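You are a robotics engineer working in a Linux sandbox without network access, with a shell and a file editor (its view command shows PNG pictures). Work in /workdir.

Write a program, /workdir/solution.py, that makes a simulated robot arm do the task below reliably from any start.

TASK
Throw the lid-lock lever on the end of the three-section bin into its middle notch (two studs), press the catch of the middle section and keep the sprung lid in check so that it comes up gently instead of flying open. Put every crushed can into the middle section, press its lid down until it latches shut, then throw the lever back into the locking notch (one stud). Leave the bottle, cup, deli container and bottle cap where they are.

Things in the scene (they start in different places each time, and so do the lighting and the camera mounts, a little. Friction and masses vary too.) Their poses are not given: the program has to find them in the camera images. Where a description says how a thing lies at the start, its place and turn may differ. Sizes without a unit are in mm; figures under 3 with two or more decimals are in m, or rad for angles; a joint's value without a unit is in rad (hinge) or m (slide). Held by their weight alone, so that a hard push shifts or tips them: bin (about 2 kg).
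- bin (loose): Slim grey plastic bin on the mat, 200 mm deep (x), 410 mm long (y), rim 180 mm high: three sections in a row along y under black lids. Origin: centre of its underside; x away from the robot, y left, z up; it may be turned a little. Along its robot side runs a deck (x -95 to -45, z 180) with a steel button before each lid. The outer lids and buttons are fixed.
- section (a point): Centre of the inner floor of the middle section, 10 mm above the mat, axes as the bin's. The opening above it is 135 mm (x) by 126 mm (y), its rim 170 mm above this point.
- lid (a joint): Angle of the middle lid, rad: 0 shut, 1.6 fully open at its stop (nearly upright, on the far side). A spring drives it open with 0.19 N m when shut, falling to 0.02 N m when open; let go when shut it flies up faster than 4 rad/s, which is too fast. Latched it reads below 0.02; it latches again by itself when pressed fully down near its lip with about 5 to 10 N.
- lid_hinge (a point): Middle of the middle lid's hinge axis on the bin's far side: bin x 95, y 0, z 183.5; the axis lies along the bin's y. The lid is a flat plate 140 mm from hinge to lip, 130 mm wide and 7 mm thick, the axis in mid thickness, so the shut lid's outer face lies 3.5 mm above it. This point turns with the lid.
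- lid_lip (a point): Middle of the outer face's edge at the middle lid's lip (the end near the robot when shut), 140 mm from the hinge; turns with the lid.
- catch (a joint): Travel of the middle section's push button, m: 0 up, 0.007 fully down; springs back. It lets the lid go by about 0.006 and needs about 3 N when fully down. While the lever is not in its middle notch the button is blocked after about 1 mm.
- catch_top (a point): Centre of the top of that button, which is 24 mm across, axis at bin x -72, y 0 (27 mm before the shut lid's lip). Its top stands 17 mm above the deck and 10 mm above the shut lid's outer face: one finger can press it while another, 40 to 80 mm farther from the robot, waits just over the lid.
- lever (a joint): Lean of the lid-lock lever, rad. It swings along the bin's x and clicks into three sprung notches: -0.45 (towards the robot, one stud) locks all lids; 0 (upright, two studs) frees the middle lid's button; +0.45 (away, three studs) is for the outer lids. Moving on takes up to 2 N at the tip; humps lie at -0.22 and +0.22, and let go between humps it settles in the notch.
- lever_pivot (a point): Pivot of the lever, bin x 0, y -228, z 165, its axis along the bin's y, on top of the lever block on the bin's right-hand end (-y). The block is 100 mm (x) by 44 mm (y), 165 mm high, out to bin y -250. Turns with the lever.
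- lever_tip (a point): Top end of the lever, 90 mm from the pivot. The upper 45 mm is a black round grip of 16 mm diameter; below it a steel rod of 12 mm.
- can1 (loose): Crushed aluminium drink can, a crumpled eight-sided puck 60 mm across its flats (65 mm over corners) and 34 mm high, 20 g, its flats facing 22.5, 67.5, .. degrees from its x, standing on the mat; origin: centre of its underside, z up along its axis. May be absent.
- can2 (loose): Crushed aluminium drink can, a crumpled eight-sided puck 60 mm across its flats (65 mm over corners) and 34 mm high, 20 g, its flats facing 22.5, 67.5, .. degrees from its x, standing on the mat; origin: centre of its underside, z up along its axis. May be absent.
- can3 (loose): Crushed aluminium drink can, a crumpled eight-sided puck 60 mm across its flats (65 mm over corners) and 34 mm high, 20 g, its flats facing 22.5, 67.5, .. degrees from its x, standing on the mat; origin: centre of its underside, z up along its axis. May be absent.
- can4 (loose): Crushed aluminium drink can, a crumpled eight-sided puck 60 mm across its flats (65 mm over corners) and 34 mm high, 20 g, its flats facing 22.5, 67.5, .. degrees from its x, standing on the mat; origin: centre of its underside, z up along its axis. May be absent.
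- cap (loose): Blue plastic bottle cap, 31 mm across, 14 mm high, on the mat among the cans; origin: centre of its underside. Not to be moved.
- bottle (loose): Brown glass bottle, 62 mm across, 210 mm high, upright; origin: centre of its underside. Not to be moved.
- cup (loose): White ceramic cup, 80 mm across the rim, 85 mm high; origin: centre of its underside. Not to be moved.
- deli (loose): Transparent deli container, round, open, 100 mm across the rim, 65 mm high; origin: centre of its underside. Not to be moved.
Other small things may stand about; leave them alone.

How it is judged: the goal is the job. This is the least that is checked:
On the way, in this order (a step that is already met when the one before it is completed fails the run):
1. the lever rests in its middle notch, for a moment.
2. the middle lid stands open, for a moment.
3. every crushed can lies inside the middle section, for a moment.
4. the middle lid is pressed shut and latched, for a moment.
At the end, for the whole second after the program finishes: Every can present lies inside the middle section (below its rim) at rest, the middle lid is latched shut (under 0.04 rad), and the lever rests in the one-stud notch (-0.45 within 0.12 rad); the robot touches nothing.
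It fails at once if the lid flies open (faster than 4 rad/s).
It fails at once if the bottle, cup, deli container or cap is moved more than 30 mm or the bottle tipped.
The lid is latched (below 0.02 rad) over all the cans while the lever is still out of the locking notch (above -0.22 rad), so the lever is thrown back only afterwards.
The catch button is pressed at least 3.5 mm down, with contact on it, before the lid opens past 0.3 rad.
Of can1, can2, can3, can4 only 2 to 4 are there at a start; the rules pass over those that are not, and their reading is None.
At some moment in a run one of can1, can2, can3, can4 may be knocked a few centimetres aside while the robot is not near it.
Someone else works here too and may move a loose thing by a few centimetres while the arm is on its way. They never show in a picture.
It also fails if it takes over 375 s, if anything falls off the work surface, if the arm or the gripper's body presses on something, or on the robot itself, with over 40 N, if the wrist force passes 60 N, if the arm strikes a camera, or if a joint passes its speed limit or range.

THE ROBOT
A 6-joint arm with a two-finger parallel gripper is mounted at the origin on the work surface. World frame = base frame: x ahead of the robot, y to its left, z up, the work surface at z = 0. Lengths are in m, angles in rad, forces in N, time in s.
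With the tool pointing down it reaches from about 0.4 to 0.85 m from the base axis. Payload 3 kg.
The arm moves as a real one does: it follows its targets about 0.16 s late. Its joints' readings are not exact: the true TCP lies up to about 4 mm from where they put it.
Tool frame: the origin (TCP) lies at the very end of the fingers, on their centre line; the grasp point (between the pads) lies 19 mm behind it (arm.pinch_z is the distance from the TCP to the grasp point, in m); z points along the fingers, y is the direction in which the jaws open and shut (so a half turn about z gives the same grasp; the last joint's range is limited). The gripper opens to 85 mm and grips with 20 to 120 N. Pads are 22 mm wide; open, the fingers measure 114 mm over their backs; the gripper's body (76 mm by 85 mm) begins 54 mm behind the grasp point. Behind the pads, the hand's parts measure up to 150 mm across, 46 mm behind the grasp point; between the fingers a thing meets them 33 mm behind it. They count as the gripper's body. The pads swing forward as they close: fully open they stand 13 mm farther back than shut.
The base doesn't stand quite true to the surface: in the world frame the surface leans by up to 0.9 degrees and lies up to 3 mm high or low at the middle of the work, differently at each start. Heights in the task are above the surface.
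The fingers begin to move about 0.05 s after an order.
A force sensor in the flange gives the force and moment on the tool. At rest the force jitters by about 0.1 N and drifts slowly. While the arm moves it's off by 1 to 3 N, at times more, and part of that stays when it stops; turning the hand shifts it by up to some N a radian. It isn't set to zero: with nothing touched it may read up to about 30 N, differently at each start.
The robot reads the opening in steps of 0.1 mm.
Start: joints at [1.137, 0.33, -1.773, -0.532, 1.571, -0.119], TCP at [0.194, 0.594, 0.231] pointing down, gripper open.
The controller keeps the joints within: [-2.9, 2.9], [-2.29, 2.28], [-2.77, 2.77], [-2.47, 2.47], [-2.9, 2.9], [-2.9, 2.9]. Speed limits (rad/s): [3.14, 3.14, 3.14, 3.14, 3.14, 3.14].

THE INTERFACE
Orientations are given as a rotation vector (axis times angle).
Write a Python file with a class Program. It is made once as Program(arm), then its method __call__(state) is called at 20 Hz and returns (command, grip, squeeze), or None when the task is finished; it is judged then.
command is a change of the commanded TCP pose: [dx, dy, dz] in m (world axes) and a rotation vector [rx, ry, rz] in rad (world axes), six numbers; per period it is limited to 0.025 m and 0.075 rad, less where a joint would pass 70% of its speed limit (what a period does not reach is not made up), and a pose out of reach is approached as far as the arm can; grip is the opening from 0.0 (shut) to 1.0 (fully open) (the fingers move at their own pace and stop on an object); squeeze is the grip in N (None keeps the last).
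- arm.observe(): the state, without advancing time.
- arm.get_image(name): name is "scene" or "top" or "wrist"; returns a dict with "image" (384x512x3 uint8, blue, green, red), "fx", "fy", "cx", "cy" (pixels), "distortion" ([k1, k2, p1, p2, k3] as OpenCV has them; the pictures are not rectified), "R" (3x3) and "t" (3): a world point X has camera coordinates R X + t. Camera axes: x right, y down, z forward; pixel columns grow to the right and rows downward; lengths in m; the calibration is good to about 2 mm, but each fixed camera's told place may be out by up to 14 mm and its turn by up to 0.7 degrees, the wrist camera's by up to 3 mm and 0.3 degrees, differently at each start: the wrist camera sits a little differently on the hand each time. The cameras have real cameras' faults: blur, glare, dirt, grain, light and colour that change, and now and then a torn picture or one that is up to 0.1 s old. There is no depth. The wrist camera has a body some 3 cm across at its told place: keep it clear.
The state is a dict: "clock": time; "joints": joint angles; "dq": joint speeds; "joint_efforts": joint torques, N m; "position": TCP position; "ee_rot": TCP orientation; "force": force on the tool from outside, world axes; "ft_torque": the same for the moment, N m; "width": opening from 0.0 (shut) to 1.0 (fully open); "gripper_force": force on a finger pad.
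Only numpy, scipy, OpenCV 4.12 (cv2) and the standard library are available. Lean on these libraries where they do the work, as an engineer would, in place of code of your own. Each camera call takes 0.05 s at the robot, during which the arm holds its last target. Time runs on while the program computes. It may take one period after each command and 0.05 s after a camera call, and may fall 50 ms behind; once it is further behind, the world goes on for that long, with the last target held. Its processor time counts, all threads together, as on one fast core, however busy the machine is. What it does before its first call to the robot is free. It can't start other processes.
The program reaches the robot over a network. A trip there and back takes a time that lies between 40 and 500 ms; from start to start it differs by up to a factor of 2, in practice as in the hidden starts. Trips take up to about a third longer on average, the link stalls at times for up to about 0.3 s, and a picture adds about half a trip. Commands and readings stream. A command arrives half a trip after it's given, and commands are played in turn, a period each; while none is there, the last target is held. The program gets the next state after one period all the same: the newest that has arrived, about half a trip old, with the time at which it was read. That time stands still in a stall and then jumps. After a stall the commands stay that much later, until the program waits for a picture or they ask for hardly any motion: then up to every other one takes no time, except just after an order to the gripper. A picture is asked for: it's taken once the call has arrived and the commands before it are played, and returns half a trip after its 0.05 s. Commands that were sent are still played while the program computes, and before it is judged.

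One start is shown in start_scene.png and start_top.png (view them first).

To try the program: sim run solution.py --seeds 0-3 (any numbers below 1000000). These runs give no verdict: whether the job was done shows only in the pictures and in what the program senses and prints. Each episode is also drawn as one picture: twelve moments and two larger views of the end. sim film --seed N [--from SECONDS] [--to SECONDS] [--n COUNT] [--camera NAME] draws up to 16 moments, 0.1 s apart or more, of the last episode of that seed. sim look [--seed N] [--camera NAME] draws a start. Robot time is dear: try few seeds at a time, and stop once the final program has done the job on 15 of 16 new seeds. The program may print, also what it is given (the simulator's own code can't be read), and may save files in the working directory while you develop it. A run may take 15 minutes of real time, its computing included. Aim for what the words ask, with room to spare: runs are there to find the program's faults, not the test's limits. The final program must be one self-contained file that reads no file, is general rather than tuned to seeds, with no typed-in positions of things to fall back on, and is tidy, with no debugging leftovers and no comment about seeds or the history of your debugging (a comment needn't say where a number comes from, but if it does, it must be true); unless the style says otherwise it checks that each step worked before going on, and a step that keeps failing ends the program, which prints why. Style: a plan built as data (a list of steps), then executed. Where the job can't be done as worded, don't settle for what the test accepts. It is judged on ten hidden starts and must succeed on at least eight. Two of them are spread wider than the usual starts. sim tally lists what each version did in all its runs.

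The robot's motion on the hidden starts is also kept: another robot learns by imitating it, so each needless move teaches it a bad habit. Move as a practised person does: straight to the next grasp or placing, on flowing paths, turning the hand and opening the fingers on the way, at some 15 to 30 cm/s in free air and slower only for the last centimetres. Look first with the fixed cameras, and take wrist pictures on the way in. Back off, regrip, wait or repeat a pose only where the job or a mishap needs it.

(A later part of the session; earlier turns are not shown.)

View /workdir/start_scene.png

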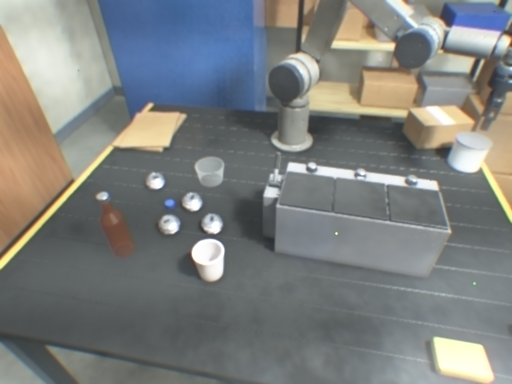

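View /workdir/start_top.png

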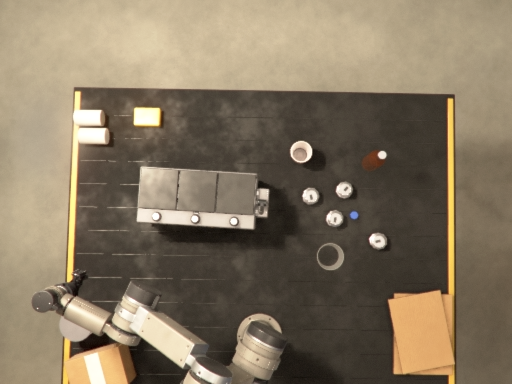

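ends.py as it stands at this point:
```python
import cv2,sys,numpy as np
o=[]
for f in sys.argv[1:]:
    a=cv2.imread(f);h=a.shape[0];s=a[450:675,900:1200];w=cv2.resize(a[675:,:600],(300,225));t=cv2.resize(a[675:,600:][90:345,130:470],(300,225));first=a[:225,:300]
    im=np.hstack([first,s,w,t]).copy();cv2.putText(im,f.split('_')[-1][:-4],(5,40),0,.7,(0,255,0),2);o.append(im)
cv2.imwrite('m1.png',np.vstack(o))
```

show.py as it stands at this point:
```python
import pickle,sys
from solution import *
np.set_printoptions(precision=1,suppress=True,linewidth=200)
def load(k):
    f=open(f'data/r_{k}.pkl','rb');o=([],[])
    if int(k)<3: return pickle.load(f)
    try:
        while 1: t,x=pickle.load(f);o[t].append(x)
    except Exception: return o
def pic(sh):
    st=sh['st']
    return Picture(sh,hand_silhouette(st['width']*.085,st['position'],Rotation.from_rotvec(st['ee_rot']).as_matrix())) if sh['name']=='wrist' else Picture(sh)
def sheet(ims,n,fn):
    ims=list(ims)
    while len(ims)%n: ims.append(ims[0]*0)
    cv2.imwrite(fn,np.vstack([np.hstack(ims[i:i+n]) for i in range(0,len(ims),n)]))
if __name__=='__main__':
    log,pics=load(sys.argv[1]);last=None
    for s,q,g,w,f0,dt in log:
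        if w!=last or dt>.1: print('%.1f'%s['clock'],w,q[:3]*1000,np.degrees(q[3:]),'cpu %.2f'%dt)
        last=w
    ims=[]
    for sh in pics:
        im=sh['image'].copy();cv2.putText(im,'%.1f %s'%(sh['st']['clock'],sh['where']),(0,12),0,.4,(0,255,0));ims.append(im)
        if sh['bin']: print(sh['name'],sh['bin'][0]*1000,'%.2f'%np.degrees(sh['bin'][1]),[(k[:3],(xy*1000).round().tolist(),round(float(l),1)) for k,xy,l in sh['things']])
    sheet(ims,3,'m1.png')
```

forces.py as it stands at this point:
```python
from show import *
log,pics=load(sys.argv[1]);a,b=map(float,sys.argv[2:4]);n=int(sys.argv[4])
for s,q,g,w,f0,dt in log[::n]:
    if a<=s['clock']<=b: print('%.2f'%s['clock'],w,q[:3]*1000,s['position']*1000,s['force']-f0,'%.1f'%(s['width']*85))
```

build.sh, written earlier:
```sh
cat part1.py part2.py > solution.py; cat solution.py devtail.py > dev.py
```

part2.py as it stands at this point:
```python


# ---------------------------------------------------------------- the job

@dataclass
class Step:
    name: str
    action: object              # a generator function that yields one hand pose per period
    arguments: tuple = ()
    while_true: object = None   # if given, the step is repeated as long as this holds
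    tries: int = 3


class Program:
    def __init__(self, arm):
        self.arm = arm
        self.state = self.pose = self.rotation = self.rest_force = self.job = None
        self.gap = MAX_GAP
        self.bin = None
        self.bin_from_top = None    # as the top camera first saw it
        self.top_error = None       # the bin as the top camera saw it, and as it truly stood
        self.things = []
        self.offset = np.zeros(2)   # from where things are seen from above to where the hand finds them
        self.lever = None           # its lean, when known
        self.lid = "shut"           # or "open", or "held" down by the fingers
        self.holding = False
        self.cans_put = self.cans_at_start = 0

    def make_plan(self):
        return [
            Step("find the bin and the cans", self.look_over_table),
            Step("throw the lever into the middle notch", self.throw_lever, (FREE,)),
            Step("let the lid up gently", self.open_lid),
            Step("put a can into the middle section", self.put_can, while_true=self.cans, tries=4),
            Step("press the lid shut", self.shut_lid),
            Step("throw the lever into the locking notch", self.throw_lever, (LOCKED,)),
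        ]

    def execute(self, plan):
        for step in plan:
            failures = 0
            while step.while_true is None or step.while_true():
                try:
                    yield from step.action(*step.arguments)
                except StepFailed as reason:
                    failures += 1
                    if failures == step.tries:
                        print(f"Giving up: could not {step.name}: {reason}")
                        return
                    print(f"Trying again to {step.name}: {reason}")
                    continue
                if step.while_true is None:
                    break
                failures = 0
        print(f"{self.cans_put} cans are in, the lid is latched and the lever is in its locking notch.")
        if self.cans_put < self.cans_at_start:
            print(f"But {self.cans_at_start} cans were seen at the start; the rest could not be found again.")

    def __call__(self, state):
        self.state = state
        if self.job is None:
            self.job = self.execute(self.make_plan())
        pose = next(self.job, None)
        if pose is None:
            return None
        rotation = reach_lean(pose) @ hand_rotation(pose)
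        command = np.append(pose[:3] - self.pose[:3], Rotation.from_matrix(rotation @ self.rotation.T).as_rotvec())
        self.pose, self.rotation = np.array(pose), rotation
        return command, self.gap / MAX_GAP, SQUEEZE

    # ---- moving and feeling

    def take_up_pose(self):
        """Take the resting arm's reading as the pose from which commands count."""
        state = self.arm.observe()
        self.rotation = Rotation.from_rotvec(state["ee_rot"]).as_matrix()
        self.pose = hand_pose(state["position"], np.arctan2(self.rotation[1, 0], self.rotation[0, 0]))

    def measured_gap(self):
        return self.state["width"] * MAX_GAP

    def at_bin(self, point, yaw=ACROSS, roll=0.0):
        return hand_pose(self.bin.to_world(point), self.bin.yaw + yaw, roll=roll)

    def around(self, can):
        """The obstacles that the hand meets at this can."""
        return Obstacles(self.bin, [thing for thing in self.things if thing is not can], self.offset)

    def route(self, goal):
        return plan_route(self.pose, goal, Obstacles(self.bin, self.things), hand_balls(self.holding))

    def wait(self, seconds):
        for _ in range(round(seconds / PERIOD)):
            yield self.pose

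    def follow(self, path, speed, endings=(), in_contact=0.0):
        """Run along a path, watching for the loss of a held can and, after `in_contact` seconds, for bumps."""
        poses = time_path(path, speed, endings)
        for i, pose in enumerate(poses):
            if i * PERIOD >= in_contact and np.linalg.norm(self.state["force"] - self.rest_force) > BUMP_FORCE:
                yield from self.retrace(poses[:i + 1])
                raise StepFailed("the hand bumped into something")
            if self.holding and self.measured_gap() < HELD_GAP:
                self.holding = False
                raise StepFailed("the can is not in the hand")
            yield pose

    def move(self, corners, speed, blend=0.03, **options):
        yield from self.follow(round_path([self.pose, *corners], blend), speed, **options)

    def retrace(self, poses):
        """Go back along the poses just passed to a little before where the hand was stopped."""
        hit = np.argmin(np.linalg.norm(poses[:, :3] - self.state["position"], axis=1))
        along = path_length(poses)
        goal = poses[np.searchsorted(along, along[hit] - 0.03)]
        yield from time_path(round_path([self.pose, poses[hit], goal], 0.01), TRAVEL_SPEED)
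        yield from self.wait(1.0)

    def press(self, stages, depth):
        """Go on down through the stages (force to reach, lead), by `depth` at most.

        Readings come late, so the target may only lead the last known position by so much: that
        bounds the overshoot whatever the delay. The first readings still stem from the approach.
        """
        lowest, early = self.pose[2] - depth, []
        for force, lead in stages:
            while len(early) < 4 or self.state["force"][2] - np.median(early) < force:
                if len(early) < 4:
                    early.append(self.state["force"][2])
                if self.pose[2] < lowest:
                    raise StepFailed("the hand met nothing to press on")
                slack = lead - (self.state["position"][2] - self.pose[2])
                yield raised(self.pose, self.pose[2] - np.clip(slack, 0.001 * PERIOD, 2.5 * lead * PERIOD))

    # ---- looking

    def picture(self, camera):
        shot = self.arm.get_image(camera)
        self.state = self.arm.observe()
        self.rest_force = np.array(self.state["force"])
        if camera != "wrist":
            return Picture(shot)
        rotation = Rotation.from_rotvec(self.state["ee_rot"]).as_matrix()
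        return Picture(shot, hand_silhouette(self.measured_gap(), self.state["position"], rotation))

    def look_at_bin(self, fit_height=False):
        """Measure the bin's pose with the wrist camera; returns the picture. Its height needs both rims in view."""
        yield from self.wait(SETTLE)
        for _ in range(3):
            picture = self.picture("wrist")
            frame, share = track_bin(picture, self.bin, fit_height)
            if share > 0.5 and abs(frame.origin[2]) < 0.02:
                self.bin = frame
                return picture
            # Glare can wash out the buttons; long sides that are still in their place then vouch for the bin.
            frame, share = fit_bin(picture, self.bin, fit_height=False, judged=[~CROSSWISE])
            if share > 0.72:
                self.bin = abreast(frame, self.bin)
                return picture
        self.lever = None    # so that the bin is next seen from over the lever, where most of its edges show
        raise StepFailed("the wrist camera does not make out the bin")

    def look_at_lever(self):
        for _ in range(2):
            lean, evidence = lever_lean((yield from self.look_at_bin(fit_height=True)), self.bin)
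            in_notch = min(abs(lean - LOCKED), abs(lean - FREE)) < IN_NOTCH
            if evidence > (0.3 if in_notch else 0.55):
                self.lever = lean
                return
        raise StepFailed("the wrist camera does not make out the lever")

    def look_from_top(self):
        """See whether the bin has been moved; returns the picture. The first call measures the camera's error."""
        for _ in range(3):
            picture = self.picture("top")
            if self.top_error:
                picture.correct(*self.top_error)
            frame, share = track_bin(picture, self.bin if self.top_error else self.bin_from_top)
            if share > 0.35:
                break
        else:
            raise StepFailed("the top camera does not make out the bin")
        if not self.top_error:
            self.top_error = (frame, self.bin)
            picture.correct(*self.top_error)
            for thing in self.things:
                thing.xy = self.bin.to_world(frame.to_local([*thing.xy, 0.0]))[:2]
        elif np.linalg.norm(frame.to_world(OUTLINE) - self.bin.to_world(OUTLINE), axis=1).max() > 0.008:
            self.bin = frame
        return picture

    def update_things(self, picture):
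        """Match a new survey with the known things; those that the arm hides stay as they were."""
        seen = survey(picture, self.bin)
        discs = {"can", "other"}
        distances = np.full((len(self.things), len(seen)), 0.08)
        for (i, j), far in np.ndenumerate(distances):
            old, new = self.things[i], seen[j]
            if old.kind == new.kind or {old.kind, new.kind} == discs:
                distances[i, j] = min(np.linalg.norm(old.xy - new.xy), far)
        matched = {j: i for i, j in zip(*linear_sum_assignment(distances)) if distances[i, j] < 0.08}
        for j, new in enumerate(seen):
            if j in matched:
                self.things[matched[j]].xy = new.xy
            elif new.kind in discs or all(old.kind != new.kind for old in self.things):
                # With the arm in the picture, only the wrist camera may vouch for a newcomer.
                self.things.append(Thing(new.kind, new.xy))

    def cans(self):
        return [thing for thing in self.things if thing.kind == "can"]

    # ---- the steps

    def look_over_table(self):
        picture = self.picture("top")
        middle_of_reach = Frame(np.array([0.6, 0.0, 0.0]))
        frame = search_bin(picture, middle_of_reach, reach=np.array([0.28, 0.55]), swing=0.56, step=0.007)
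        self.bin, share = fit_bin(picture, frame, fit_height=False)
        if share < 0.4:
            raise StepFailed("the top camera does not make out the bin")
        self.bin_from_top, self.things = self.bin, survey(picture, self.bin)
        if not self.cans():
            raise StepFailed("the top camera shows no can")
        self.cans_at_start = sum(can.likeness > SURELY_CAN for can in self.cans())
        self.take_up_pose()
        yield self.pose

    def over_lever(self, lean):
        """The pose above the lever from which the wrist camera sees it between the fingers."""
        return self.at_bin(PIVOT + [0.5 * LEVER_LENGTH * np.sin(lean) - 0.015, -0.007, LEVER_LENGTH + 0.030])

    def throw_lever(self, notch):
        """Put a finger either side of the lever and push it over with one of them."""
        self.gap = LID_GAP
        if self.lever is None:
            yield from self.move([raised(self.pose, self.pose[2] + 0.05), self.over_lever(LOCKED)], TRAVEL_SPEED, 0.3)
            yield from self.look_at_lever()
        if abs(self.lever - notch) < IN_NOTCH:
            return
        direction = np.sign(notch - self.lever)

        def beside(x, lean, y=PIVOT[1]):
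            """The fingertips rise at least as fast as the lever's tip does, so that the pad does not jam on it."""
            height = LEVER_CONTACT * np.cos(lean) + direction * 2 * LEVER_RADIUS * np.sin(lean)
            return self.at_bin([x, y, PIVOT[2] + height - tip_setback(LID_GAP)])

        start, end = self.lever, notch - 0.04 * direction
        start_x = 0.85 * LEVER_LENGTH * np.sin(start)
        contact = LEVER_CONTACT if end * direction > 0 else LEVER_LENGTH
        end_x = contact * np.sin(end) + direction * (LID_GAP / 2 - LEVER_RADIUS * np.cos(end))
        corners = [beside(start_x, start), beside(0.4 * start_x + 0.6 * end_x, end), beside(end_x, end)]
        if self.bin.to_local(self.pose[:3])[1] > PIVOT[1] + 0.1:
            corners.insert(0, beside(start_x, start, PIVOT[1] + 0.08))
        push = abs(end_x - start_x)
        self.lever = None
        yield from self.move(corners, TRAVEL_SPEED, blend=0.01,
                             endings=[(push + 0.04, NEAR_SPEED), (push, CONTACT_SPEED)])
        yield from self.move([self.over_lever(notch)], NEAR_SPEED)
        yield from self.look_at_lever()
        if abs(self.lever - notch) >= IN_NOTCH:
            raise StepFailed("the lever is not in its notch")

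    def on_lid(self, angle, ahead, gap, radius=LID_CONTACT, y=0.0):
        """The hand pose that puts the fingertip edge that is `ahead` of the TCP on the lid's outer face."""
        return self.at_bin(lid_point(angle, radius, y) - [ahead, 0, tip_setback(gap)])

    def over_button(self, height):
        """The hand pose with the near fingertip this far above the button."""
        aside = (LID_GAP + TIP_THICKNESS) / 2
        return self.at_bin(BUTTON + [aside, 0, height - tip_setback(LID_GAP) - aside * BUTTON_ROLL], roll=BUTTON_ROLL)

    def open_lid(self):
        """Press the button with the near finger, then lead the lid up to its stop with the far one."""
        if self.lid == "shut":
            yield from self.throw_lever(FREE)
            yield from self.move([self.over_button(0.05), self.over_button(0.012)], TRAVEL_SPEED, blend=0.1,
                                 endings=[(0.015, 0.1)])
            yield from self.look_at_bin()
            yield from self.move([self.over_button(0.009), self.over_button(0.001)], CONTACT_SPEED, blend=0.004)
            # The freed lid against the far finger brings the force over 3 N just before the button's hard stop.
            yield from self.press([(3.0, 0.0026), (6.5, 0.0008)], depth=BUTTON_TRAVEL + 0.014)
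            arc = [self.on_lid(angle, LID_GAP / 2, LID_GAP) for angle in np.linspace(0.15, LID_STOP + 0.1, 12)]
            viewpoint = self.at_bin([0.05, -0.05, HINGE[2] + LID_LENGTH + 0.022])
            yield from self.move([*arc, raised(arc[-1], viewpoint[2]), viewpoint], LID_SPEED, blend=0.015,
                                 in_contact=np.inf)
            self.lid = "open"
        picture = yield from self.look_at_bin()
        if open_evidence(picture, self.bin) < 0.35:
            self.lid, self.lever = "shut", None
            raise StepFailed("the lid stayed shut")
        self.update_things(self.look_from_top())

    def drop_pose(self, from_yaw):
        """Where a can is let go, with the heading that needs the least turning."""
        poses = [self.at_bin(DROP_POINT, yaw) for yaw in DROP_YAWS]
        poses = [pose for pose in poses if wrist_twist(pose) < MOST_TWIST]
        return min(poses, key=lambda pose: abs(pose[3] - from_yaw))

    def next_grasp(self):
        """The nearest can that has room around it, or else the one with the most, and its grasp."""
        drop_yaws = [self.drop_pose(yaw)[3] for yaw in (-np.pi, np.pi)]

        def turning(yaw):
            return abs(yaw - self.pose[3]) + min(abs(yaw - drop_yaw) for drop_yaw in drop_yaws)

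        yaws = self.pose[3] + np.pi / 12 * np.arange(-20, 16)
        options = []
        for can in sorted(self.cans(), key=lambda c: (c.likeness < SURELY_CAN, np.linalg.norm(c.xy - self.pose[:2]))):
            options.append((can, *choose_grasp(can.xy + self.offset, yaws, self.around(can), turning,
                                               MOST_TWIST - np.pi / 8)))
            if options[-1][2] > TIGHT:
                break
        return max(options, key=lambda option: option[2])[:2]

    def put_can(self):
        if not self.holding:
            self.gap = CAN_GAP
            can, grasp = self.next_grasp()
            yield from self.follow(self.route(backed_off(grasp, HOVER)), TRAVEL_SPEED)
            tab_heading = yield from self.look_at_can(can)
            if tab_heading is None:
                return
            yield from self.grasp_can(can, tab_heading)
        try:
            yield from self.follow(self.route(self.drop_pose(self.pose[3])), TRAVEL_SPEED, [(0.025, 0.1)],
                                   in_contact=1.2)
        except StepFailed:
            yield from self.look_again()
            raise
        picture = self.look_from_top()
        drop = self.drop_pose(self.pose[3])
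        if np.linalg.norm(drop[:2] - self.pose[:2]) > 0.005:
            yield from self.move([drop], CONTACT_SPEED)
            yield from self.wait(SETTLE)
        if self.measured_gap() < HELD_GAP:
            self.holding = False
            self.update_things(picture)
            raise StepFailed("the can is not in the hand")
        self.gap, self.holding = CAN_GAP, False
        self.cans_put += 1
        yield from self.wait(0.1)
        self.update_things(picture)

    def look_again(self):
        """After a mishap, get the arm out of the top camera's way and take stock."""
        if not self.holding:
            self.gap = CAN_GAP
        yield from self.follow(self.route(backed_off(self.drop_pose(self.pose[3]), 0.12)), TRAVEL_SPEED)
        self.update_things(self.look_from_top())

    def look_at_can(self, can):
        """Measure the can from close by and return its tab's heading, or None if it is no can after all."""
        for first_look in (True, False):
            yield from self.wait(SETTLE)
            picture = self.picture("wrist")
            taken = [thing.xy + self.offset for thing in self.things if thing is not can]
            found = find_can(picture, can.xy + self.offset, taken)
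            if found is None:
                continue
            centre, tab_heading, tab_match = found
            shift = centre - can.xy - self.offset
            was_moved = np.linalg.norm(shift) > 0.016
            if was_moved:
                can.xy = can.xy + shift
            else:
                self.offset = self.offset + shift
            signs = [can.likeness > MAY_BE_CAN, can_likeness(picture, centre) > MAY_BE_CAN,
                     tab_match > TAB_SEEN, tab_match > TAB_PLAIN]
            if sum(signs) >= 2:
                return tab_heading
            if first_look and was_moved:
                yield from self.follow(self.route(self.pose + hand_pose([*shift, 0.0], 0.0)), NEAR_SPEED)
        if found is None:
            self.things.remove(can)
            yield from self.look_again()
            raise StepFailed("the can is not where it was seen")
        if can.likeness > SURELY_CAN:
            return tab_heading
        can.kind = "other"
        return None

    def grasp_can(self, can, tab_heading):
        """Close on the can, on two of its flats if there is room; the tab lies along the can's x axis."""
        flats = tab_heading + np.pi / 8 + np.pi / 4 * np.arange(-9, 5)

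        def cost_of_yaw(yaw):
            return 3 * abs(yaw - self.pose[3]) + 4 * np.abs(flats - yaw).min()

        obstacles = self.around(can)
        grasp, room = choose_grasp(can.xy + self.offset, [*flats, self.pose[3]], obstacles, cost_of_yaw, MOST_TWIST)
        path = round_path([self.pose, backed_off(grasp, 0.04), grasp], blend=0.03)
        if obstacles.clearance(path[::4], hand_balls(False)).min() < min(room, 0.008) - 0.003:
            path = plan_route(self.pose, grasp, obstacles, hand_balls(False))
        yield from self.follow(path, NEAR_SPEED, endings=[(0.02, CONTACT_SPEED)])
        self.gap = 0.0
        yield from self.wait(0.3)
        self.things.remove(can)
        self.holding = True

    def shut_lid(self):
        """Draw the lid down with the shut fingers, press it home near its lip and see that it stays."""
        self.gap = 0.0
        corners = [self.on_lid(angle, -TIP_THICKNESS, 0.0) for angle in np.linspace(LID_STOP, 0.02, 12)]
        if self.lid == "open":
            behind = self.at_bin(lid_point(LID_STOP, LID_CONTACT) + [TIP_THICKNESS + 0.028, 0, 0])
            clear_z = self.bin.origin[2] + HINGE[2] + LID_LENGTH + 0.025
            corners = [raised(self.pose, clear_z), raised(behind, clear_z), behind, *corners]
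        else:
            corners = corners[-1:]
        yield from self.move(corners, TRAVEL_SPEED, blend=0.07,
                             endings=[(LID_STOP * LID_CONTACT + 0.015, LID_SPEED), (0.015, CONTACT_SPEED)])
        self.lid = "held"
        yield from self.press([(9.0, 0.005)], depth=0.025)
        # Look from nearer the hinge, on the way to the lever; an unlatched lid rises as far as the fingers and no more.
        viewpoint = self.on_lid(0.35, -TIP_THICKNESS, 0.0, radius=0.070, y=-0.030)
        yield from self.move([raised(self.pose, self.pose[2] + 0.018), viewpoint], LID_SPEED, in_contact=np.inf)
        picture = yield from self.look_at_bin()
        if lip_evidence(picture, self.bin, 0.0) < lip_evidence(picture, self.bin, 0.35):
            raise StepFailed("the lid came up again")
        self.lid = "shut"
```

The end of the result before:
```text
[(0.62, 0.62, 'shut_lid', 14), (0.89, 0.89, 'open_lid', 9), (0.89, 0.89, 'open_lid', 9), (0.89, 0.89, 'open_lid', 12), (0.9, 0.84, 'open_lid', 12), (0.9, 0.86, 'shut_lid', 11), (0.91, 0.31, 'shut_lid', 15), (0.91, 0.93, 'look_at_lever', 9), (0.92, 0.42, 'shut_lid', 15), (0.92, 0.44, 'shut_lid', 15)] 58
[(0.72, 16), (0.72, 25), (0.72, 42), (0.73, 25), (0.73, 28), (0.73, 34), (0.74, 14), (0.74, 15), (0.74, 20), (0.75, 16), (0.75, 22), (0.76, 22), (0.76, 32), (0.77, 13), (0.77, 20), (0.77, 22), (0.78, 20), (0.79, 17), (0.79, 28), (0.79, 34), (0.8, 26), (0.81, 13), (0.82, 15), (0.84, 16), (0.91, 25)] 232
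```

```bash
cd /workdir && sed -i 's/if share > 0.72:/if share > 0.84:/' part2.py && sh build.sh && python3 ends.py pics/film_22_20[123].png && cp m1.png m3.png && sim run dev.py --seeds 200,204-206 && python3 checks.py 16 17 18 19
```

View /workdir/m3.png

```text
seed 200: ran (45.94 s, 1.33 s of it while the program computed)
  peaks (forces smoothed over 0.04 s; joint_speed as a share of its limit): {'wrist_N': 18.35, 'joint_speed': 0.45}
  printed:
    log 16
    2 cans are in, the lid is latched and the lever is in its locking notch.
seed 204: ran (45.73 s, 1.32 s of it while the program computed)
  peaks (forces smoothed over 0.04 s; joint_speed as a share of its limit): {'wrist_N': 17.18, 'joint_speed': 0.41}; upsets: ['can1 knocked at 21.5 s']
  printed:
    log 18
    2 cans are in, the lid is latched and the lever is in its locking notch.
seed 205: ran (49.21 s, 1.44 s of it while the program computed)
  peaks (forces smoothed over 0.04 s; joint_speed as a share of its limit): {'wrist_N': 18.3, 'joint_speed': 0.34}; upsets: ['can1 knocked at 12.1 s', 'can1 was moved 21 mm at 20.4 s']
  printed:
    log 19
    2 cans are in, the lid is latched and the lever is in its locking notch.
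seed 206: ran (65.77 s, 1.8 s of it while the program computed)
  peaks (forces smoothed over 0.04 s; joint_speed as a share of its limit): {'wrist_N': 24.68, 'joint_speed': 0.51}; upsets: ['can1 was moved 22 mm at 26.9 s', 'can3 knocked at 53.9 s']
  printed:
    log 17
    Trying again to throw the lever into the locking notch: the lever is not in its notch
    4 cans are in, the lid is latched and the lever is in its locking notch.
seed 200 drawn, picture: /workdir/pics/film_27_200.png
seed 204 drawn, picture: /workdir/pics/film_27_204.png
seed 205 drawn, picture: /workdir/pics/film_27_205.png
seed 206 drawn, picture: /workdir/pics/film_27_206.png
4 run
run 16 T 44.0
  4.2 look_at_lever q 0.45 0.92 d [ 7.6 12.   1.1] 0.61 z 1.1 lever -0.45 ev 0.74
  7.1 look_at_lever q 0.89 0.89 d [ 0.7 -0.6 -0.4] -0.07 z 0.7 lever 0.00 ev 0.68
  9.3 open_lid q 0.96 0.96 d [3.6 2.  0. ] 0.08 z 0.7 open 0.33 null 0.30
  16.1 open_lid q 0.65 0.65 d [-0.2 -1.9 -0. ] -0.11 z 0.7 open 0.60 null 0.25
  16.6 top q 0.75 [-11.2 -11.1   0. ] -0.32
  19.5 can can top like 2.79 (array([-5. ,  2.5]), 'tab 0.96 like 3.12')
  24.5 top q 0.73 [-11.5 -11.2   0. ] -0.43
  28.1 can can top like 4.01 (array([-2.,  1.]), 'tab 0.95 like 2.59')
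  33.2 top q 0.72 [-11.5 -11.    0. ] -0.42
  41.0 shut_lid q 0.44 0.44 d [ 1.5  0.5 -0. ] 0.37 z 0.7 lip 0.72 0.10
  44.5 look_at_lever q 0.92 0.92 d [-5.1  0.7  0.1] -0.28 z 0.8 lever -0.45 ev 0.71
   open_lid/press n 55 Fmax 13.6 travel 9.8;   shut_lid/press n 39 Fmax 18.7 travel 13.5;   throw_lever n 169 Fmax 5.1 travel -54.7;   put_can n 293 Fmax 31.3 travel 155.8;
   widths ['59.3', '59.5']
run 17 T 64.0
  4.5 look_at_lever q 0.94 0.94 d [ 5.4  1.2 -1.6] 0.41 z -1.6 lever -0.45 ev 0.71
  7.4 look_at_lever q 0.96 0.96 d [-0.3 -0.  -0.6] 0.33 z -2.2 lever -0.05 ev 0.67
  9.5 open_lid q 0.94 0.94 d [4.6 1.1 0. ] -0.26 z -2.2 open 0.47 null 0.36
  16.3 open_lid q 0.89 0.89 d [-0.1 -2.5 -0. ] -0.24 z -2.2 open 0.69 null 0.37
  16.6 top q 0.75 [-9.2  0.8 -0. ] -0.13
  19.4 can can top like 2.86 (array([-2.,  7.]), 'tab 0.93 like 1.69')
  24.0 top q 0.77 [-9.3  0.2 -0. ] -0.23
  27.6 can can top like 3.58 (array([-12.5,  19. ]), 'tab 0.95 like 2.14')
  32.6 top q 0.77 [-9.3  0.4 -0. ] -0.23
  36.5 can can top like 2.52 (array([-2. , -0.5]), 'tab 0.92 like 1.47')
  41.6 top q 0.74 [-9.4  0.3 -0. ] -0.23
  45.8 can can top like 2.94 (array([-5. , -6.5]), 'tab 0.00 like 2.69')
  51.5 top q 0.73 [-9.3  0.3 -0. ] -0.23
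  58.8 shut_lid q 0.86 0.86 d [ 1.2  1.1 -0. ] 0.46 z -2.2 lip 0.75 0.24
  62.0 look_at_lever q 0.98 0.98 d [-5.2  0.2  0.2] -0.30 z -2.0 lever -0.30 ev 0.73
  64.3 look_at_lever q 0.92 0.92 d [-0.7  0.3  0.2] 0.29 z -1.9 lever -0.45 ev 0.68
   open_lid/press n 53 Fmax 14.6 travel 9.4;   shut_lid/press n 29 Fmax 17.5 travel 12.6;   throw_lever n 212 Fmax 5.3 travel -51.9;   put_can n 627 Fmax 31.7 travel 155.8;
   widths ['59.3', '59.4', '61.1', '61.3']
run 18 T 43.9
  4.6 look_at_lever q 0.45 0.92 d [-15.5   9.8   1.1] 0.57 z 1.1 lever -0.42 ev 0.75
  7.5 look_at_lever q 0.94 0.94 d [ 0.1 -0.2  0.3] -0.00 z 1.4 lever 0.03 ev 0.66
  9.6 open_lid q 0.87 0.87 d [3.6 1.7 0. ] 0.43 z 1.4 open 0.41 null 0.46
  15.6 open_lid q 0.82 0.82 d [-0.6 -2.4 -0. ] -0.32 z 1.4 open 0.79 null 0.32
  15.9 top q 0.73 [12.5 -8.8  0. ] -0.70
  18.9 can can top like 2.81 (array([-8. , -0.5]), 'tab 0.97 like 2.27')
  23.9 top q 0.70 [12.4 -9.   0. ] -0.70
  28.1 can can top like 1.84 (array([-9.5, -2. ]), 'tab 0.94 like 3.78')
  33.9 top q 0.71 [12.5 -8.9  0. ] -0.71
  41.0 shut_lid q 0.89 0.89 d [ 0.7  0.7 -0. ] 0.18 z 1.4 lip 0.82 0.25
  44.2 look_at_lever q 0.92 0.92 d [-4.3  0.7  0.8] -0.05 z 2.2 lever -0.42 ev 0.71
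   open_lid/press n 38 Fmax 15.2 travel 7.3;   shut_lid/press n 27 Fmax 17.4 travel 11.6;   throw_lever n 176 Fmax 4.3 travel -55.3;   put_can n 324 Fmax 19.0 travel 155.8;
   widths ['59.4', '59.3']
run 19 T 47.3
  5.0 look_at_lever q 0.94 0.94 d [-8.3 -4.   2.5] 0.38 z 2.5 lever -0.45 ev 0.75
  7.9 look_at_lever q 1.00 1.00 d [-0.1 -0.2 -0.6] 0.05 z 1.9 lever 0.00 ev 0.72
  10.2 open_lid q 0.95 0.95 d [ 2.7  1.  -0. ] -0.13 z 1.9 open 0.52 null 0.50
  17.3 open_lid q 0.89 0.89 d [ 0.7 -1.4 -0. ] -0.11 z 1.9 open 0.78 null 0.29
  17.7 top q 0.73 [5.  4.1 0. ] -0.18
  20.9 can can top like 2.59 (array([-8., -2.]), 'tab 0.88 like 2.61')
  26.5 top q 0.67 [5.  4.1 0. ] -0.25
  30.6 can can top like 2.85 (array([-3.5, -0.5]), 'tab 0.90 like 2.36')
  36.3 top q 0.67 [5.  4.3 0. ] -0.25
  44.3 shut_lid q 0.89 0.89 d [ 0.5  0.7 -0. ] 0.34 z 1.9 lip 0.85 0.24
  47.7 look_at_lever q 0.92 0.92 d [-4.  -0.2  0.3] -0.07 z 2.3 lever -0.47 ev 0.75
   open_lid/press n 60 Fmax 15.0 travel 10.4;   shut_lid/press n 41 Fmax 18.6 travel 15.0;   throw_lever n 177 Fmax 6.4 travel -55.9;   put_can n 325 Fmax 8.1 travel 155.8;
   widths ['59.3', '59.4']
```

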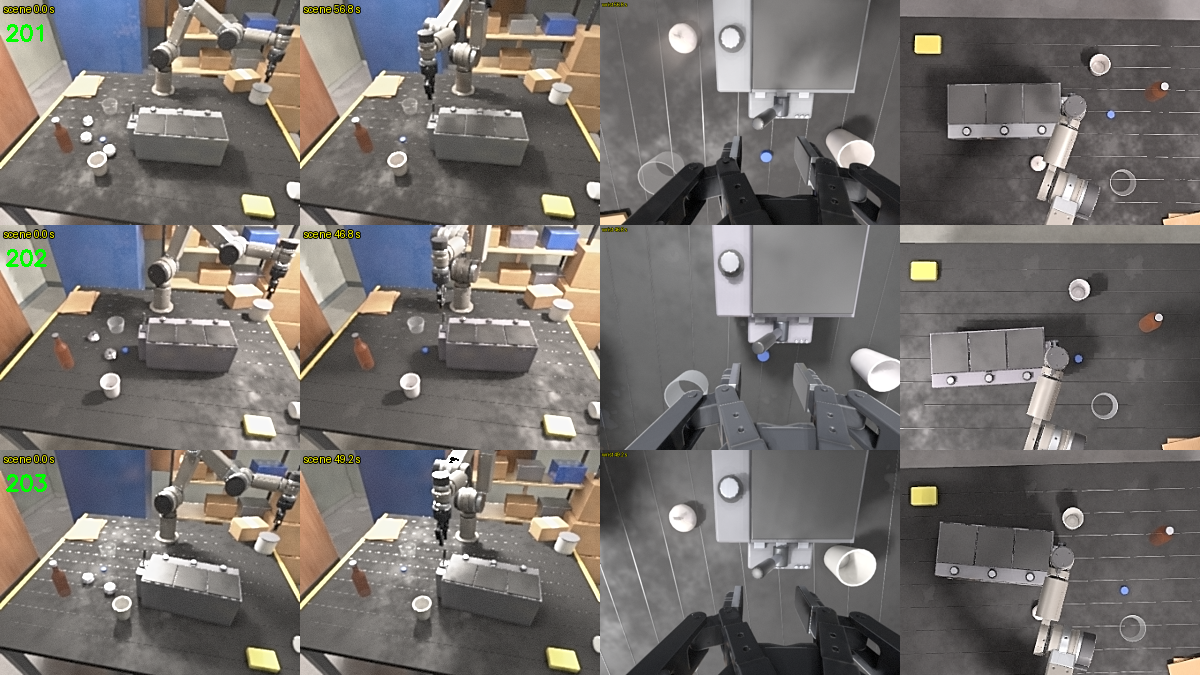

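```bash
cd /workdir && cat > e.py <<'E'
def rep(f,a,b):
    s=open(f).read(); assert s.count(a)==1,(a,s.count(a)); open(f,'w').write(s.replace(a,b))
rep('part2.py','''        self.bin_from_top = None    # as the top camera first saw it
''','''        self.bin_from_top = None    # as the top camera first saw it
        self.bin_from_lever = None  # as the wrist camera last saw it from over the lever
''')
rep('part2.py','''                self.lever = lean
''','''                self.lever, self.bin_from_lever = lean, self.bin
''')
rep('part2.py','''        direction = np.sign(notch - self.lever)
''','''        if np.linalg.norm(self.bin.to_world(PIVOT) - self.bin_from_lever.to_world(PIVOT)) < 0.010:
            self.bin = self.bin_from_lever    # it has not been moved, and the arm's error differs from place to place
        direction = np.sign(notch - self.lever)
''')
rep('part2.py','''        start, end = self.lever, notch - 0.04 * direction
        start_x = 0.85 * LEVER_LENGTH * np.sin(start)
        contact = LEVER_CONTACT if end * direction > 0 else LEVER_LENGTH
        end_x = contact * np.sin(end) + direction * (LID_GAP / 2 - LEVER_RADIUS * np.cos(end))
        corners = [beside(start_x, start), beside(0.4 * start_x + 0.6 * end_x, end), beside(end_x, end)]
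        if self.bin.to_local(self.pose[:3])[1] > PIVOT[1] + 0.1:
            corners.insert(0, beside(start_x, start, PIVOT[1] + 0.08))
''','''        start_x = 0.85 * LEVER_LENGTH * np.sin(self.lever)
        end_x = LEVER_CONTACT * np.sin(notch) + direction * (LID_GAP / 2 - LEVER_RADIUS * np.cos(notch))
        corners = [beside(start_x, self.lever), beside(0.4 * start_x + 0.6 * end_x, notch), beside(end_x, notch)]
        if self.bin.to_local(self.pose[:3])[1] > PIVOT[1] + 0.1:
            corners.insert(0, beside(start_x, self.lever, PIVOT[1] + 0.08))
''')
rep('part2.py','''        yield from self.wait(0.3)
        self.things.remove(can)
''','''        # The pads swing forward as they close: draw back with them, or they would push the can onto the mat.
        for back in np.linspace(0.0015, 0.009, 6):
            yield backed_off(grasp, back)
        self.things.remove(can)
''')
rep('part2.py',"open_evidence(picture, self.bin) < 0.35","open_evidence(picture, self.bin) < 0.4")
E
python3 e.py && sh build.sh && python3 ends.py pics/film_27_20[0456].png && cp m1.png m3.png && sim run dev.py --seeds 200,206 && python3 checks.py 20 21 | grep -v "top q"
```

View /workdir/m3.png

```text
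seed 200: ran (46.03 s, 1.33 s of it while the program computed)
  peaks (forces smoothed over 0.04 s; joint_speed as a share of its limit): {'wrist_N': 16.54, 'joint_speed': 0.44}
  printed:
    log 21
    2 cans are in, the lid is latched and the lever is in its locking notch.
seed 206: ran (63.17 s, 1.35 s of it while the program computed)
  peaks (forces smoothed over 0.04 s; joint_speed as a share of its limit): {'wrist_N': 17.46, 'joint_speed': 0.5}; upsets: ['can1 was moved 22 mm at 26.7 s', 'can3 knocked at 53.9 s']
  printed:
    log 20
    4 cans are in, the lid is latched and the lever is in its locking notch.
seed 200 drawn, picture: /workdir/pics/film_29_200.png
seed 206 drawn, picture: /workdir/pics/film_29_206.png
2 run
run 20 T 61.4
  4.3 look_at_lever q 0.94 0.94 d [ 5.   1.5 -1.6] 0.60 z -1.6 lever -0.45 ev 0.70
  7.2 look_at_lever q 0.96 0.96 d [ 0.3 -0.6 -0.7] 0.03 z -2.3 lever -0.05 ev 0.67
  9.4 open_lid q 0.94 0.94 d [4.3 1.4 0. ] -0.25 z -2.3 open 0.44 null 0.45
  16.1 open_lid q 0.88 0.88 d [ 0.1 -2.3 -0. ] -0.10 z -2.3 open 0.66 null 0.34
  19.2 can can top like 2.86 (array([-2.,  7.]), 'tab 0.91 like 1.76')
  27.4 can can top like 3.58 (array([-14.,  19.]), 'tab 0.94 like 2.35')
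  36.2 can can top like 2.52 (array([-2. , -0.5]), 'tab 0.93 like 2.03')
  45.4 can can top like 2.94 (array([-5., -5.]), 'tab 0.10 like 3.16')
  58.4 shut_lid q 0.83 0.83 d [ 1.2  0.9 -0. ] 0.41 z -2.3 lip 0.75 0.27
  61.7 look_at_lever q 0.91 0.91 d [-0.3  0.6  0.1] 0.04 z -2.2 lever -0.45 ev 0.70
   open_lid/press n 52 Fmax 14.5 travel 9.4;   shut_lid/press n 30 Fmax 17.9 travel 13.2;   throw_lever n 177 Fmax 5.3 travel -51.7;   put_can n 627 Fmax 26.2 travel 155.8;
   widths ['59.3', '59.4', '60.7', '59.4']
run 21 T 44.1
  4.2 look_at_lever q 0.45 0.92 d [ 7.6 12.   1.1] 0.61 z 1.1 lever -0.45 ev 0.74
  7.2 look_at_lever q 0.89 0.89 d [ 0.7 -0.5 -0.6] -0.05 z 0.6 lever 0.00 ev 0.69
  9.3 open_lid q 0.95 0.95 d [3.7 1.8 0. ] 0.07 z 0.6 open 0.32 null 0.31
  16.2 open_lid q 0.57 0.57 d [-0.3 -1.7 -0. ] -0.08 z 0.6 open 0.61 null 0.25
  19.5 can can top like 2.79 (array([-5. ,  2.5]), 'tab 0.96 like 3.00')
  28.1 can can top like 4.01 (array([-5.,  1.]), 'tab 0.96 like 2.36')
  41.0 shut_lid q 0.42 0.42 d [ 1.5  0.3 -0. ] 0.34 z 0.6 lip 0.72 0.10
  44.6 look_at_lever q 0.92 0.92 d [-0.1  0.5  0.4] -0.03 z 0.9 lever -0.45 ev 0.70
   open_lid/press n 55 Fmax 13.7 travel 9.7;   shut_lid/press n 37 Fmax 17.2 travel 13.0;   throw_lever n 171 Fmax 5.1 travel -54.5;   put_can n 293 Fmax 26.9 travel 155.8;
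   widths ['59.3', '59.5']
```

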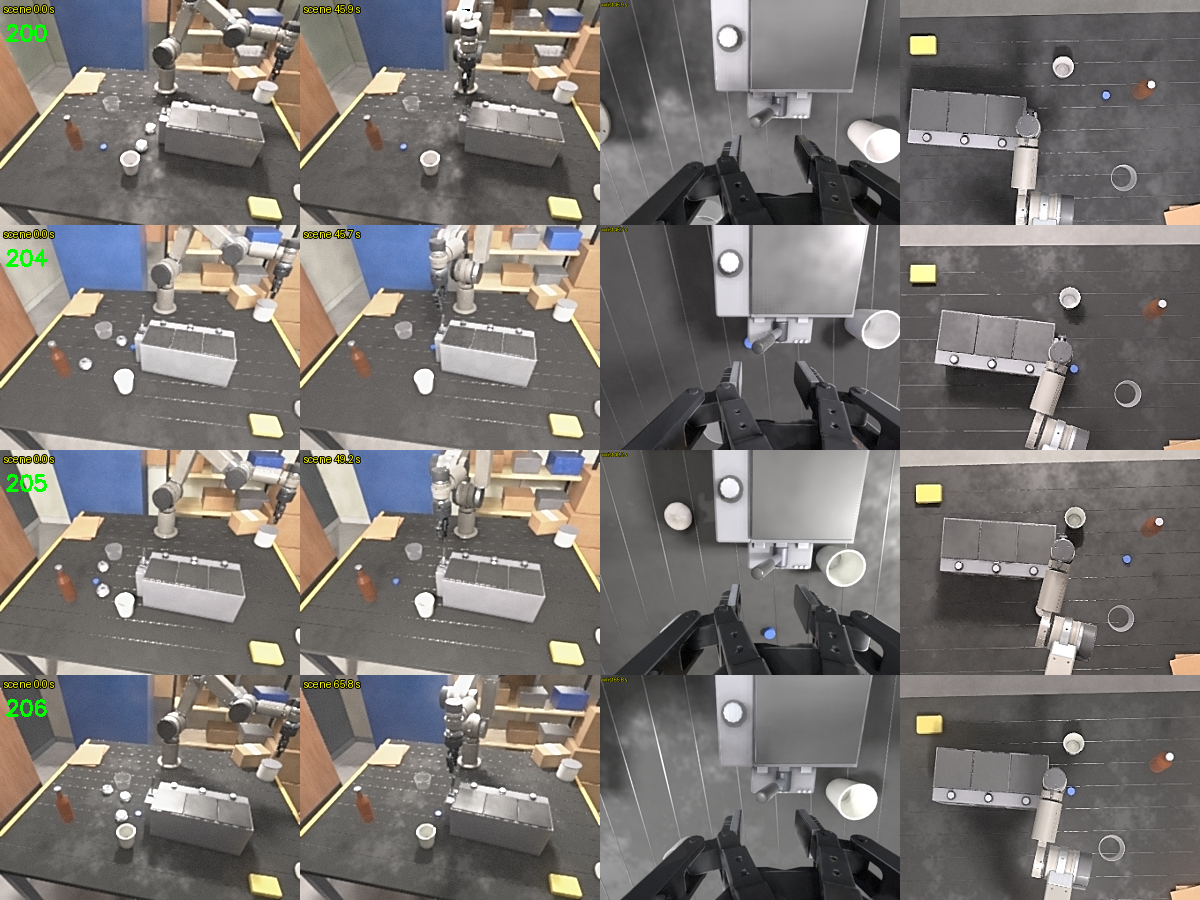

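```bash
cd /workdir && sh build.sh && md5sum solution.py && awk 'length>120{print FNR": "length}' solution.py; sim run solution.py --seeds 210-213
```

```text
7f22bf681b71e4e198604a71a0aaaaba  solution.py
seed 210: stopped at 5.23 s: the force at the wrist passed 60 N (5.23 s, 0.59 s of it while the program computed)
  peaks (forces smoothed over 0.04 s; joint_speed as a share of its limit): {'wrist_N': 70.37, 'joint_speed': 0.23}
seed 211: ran (46.49 s, 1.5 s of it while the program computed)
  peaks (forces smoothed over 0.04 s; joint_speed as a share of its limit): {'wrist_N': 16.73, 'joint_speed': 0.33}; upsets: ['can4 knocked at 25.4 s', 'can1 was moved 22 mm at 27.8 s']
  printed:
    2 cans are in, the lid is latched and the lever is in its locking notch.
seed 212: ran (67.81 s, 1.71 s of it while the program computed)
  peaks (forces smoothed over 0.04 s; joint_speed as a share of its limit): {'wrist_N': 18.12, 'joint_speed': 0.36}
  printed:
    4 cans are in, the lid is latched and the lever is in its locking notch.
seed 213: ran (60.26 s, 1.63 s of it while the program computed)
  peaks (forces smoothed over 0.04 s; joint_speed as a share of its limit): {'wrist_N': 17.96, 'joint_speed': 0.36}
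  printed:
    3 cans are in, the lid is latched and the lever is in its locking notch.
seed 210 drawn, picture: /workdir/pics/film_33_210.png
seed 211 drawn, picture: /workdir/pics/film_33_211.png
seed 212 drawn, picture: /workdir/pics/film_33_212.png
seed 213 drawn, picture: /workdir/pics/film_33_213.png
4 run
```

```bash
cd /workdir && sim run dev.py --seeds 210; python3 checks.py 22; python3 show.py 22; python3 forces.py 22 3.5 6 1
```

View /workdir/pics/film_33_210.png

```text
seed 210: stopped at 5.20 s: the force at the wrist passed 60 N (5.2 s, 0.53 s of it while the program computed)
  peaks (forces smoothed over 0.04 s; joint_speed as a share of its limit): {'wrist_N': 70.07, 'joint_speed': 0.23}
  printed:
    log 22
seed 210 drawn, picture: /workdir/pics/film_34_210.png
1 run
run 22 T 5.1
  4.1 look_at_lever q 0.49 0.89 d [-0.6 27.6 -1.5] 0.42 z -1.5 lever -0.20 ev 0.61
   throw_lever n 79 Fmax 2.6 travel 1.4;
   widths []
0.0 look_over_table [193.4 594.1 230.7] [72.  0.  0.] cpu 0.83
0.6 throw_lever/move/follow [193.4 594.  231.1] [72.  0.  0.] cpu 0.00
3.5 throw_lever/look_at_lever/look_at_bin/wait [483.3  29.  285. ] [84.1  0.   0. ] cpu 0.00
3.7 throw_lever/move/follow [483.4  29.1 284.7] [84.1  0.   0. ] cpu 0.44
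wrist [542.  259.1  -0. ] -5.93 [('bot', [650.0, -485.0], 0.0), ('cap', [436.0, -350.0], 0.0), ('cup', [727.0, -164.0], 0.0), ('del', [346.0, -293.0], 0.0), ('can', [581.0, -88.0], 2.3), ('can', [651.0, -243.0], 3.7), ('oth', [362.0, -28.0], 0.6), ('can', [531.0, -374.0], 3.7), ('can', [538.0, -466.0], 2.1)]
3.52 throw_lever/look_at_lever/look_at_bin/wait [483.3  29.  285. ] [454.   82.5 285.5] [0.5 0.8 0.4] 46.0
3.59 throw_lever/look_at_lever/look_at_bin/wait [483.3  29.  285. ] [461.3  68.3 285.8] [ 0.   0.5 -0.3] 46.0
3.63 throw_lever/look_at_lever/look_at_bin/wait [483.3  29.  285. ] [465.3  60.4 285.8] [-0.8  0.7  0.3] 46.0
3.68 throw_lever/move/follow [483.4  29.1 284.7] [469.4  52.2 285.9] [ 1.  -0.9  0.2] 46.0
4.29 throw_lever/move/follow [483.8  29.7 283.7] [483.1  29.1 285.5] [0.1 0.  0.3] 46.0
4.34 throw_lever/move/follow [484.5  30.8 281.7] [483.2  29.  285.5] [-0.1 -0.1  0.1] 46.0
4.39 throw_lever/move/follow [485.7  32.6 278.3] [483.3  29.  285.5] [-0.  -0.3  0.1] 46.0
4.42 throw_lever/move/follow [487.5  35.3 273.4] [483.3  28.9 285.5] [-0.1 -0.1  0.1] 46.0
4.49 throw_lever/move/follow [489.7  38.7 267.3] [483.3  28.9 285.5] [ 0.1 -0.2 -0.1] 46.0
4.54 throw_lever/move/follow [492.   42.2 260.8] [483.4  29.1 285.5] [-0.2  0.   0.1] 46.0
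4.59 throw_lever/move/follow [494.2  45.7 254.5] [483.7  29.2 285.4] [-0.2  0.2  0. ] 46.0
4.64 throw_lever/move/follow [496.4  49.1 248.3] [484.5  29.1 285.2] [-0.4 -0.   0.1] 46.0
4.69 throw_lever/move/follow [498.6  52.4 242.2] [485.8  29.  284.8] [-1.3 -0.4 -0.8] 46.0
4.74 throw_lever/move/follow [500.7  55.5 236.6] [488.   29.1 284. ] [-0.5 -1.7  1.9] 46.0
4.79 throw_lever/move/follow [502.8  57.9 232.2] [489.7  30.6 280.8] [-0.4 -0.9  0.7] 46.0
4.84 throw_lever/move/follow [505.3  59.5 229.5] [491.3  33.1 275.8] [-0.1 -0.3  0.6] 46.0
4.89 throw_lever/move/follow [508.   60.2 228.3] [493.2  36.  270.2] [-0.4 -0.1  0.3] 46.0
4.94 throw_lever/move/follow [510.9  60.4 228.1] [495.2  39.  264.6] [-0.   0.2  0.6] 46.0
4.98 throw_lever/move/follow [513.8  60.3 228.5] [497.   41.7 259.8] [-0.3 -0.2  0.1] 46.0
5.03 throw_lever/move/follow [516.7  60.1 229.1] [498.8  44.3 255. ] [ 0.2  0.3 -0.8] 46.0
5.09 throw_lever/move/follow [519.5  59.8 229.6] [501.6  48.4 247.4] [-0.3 -0.6 -1.1] 46.0
```

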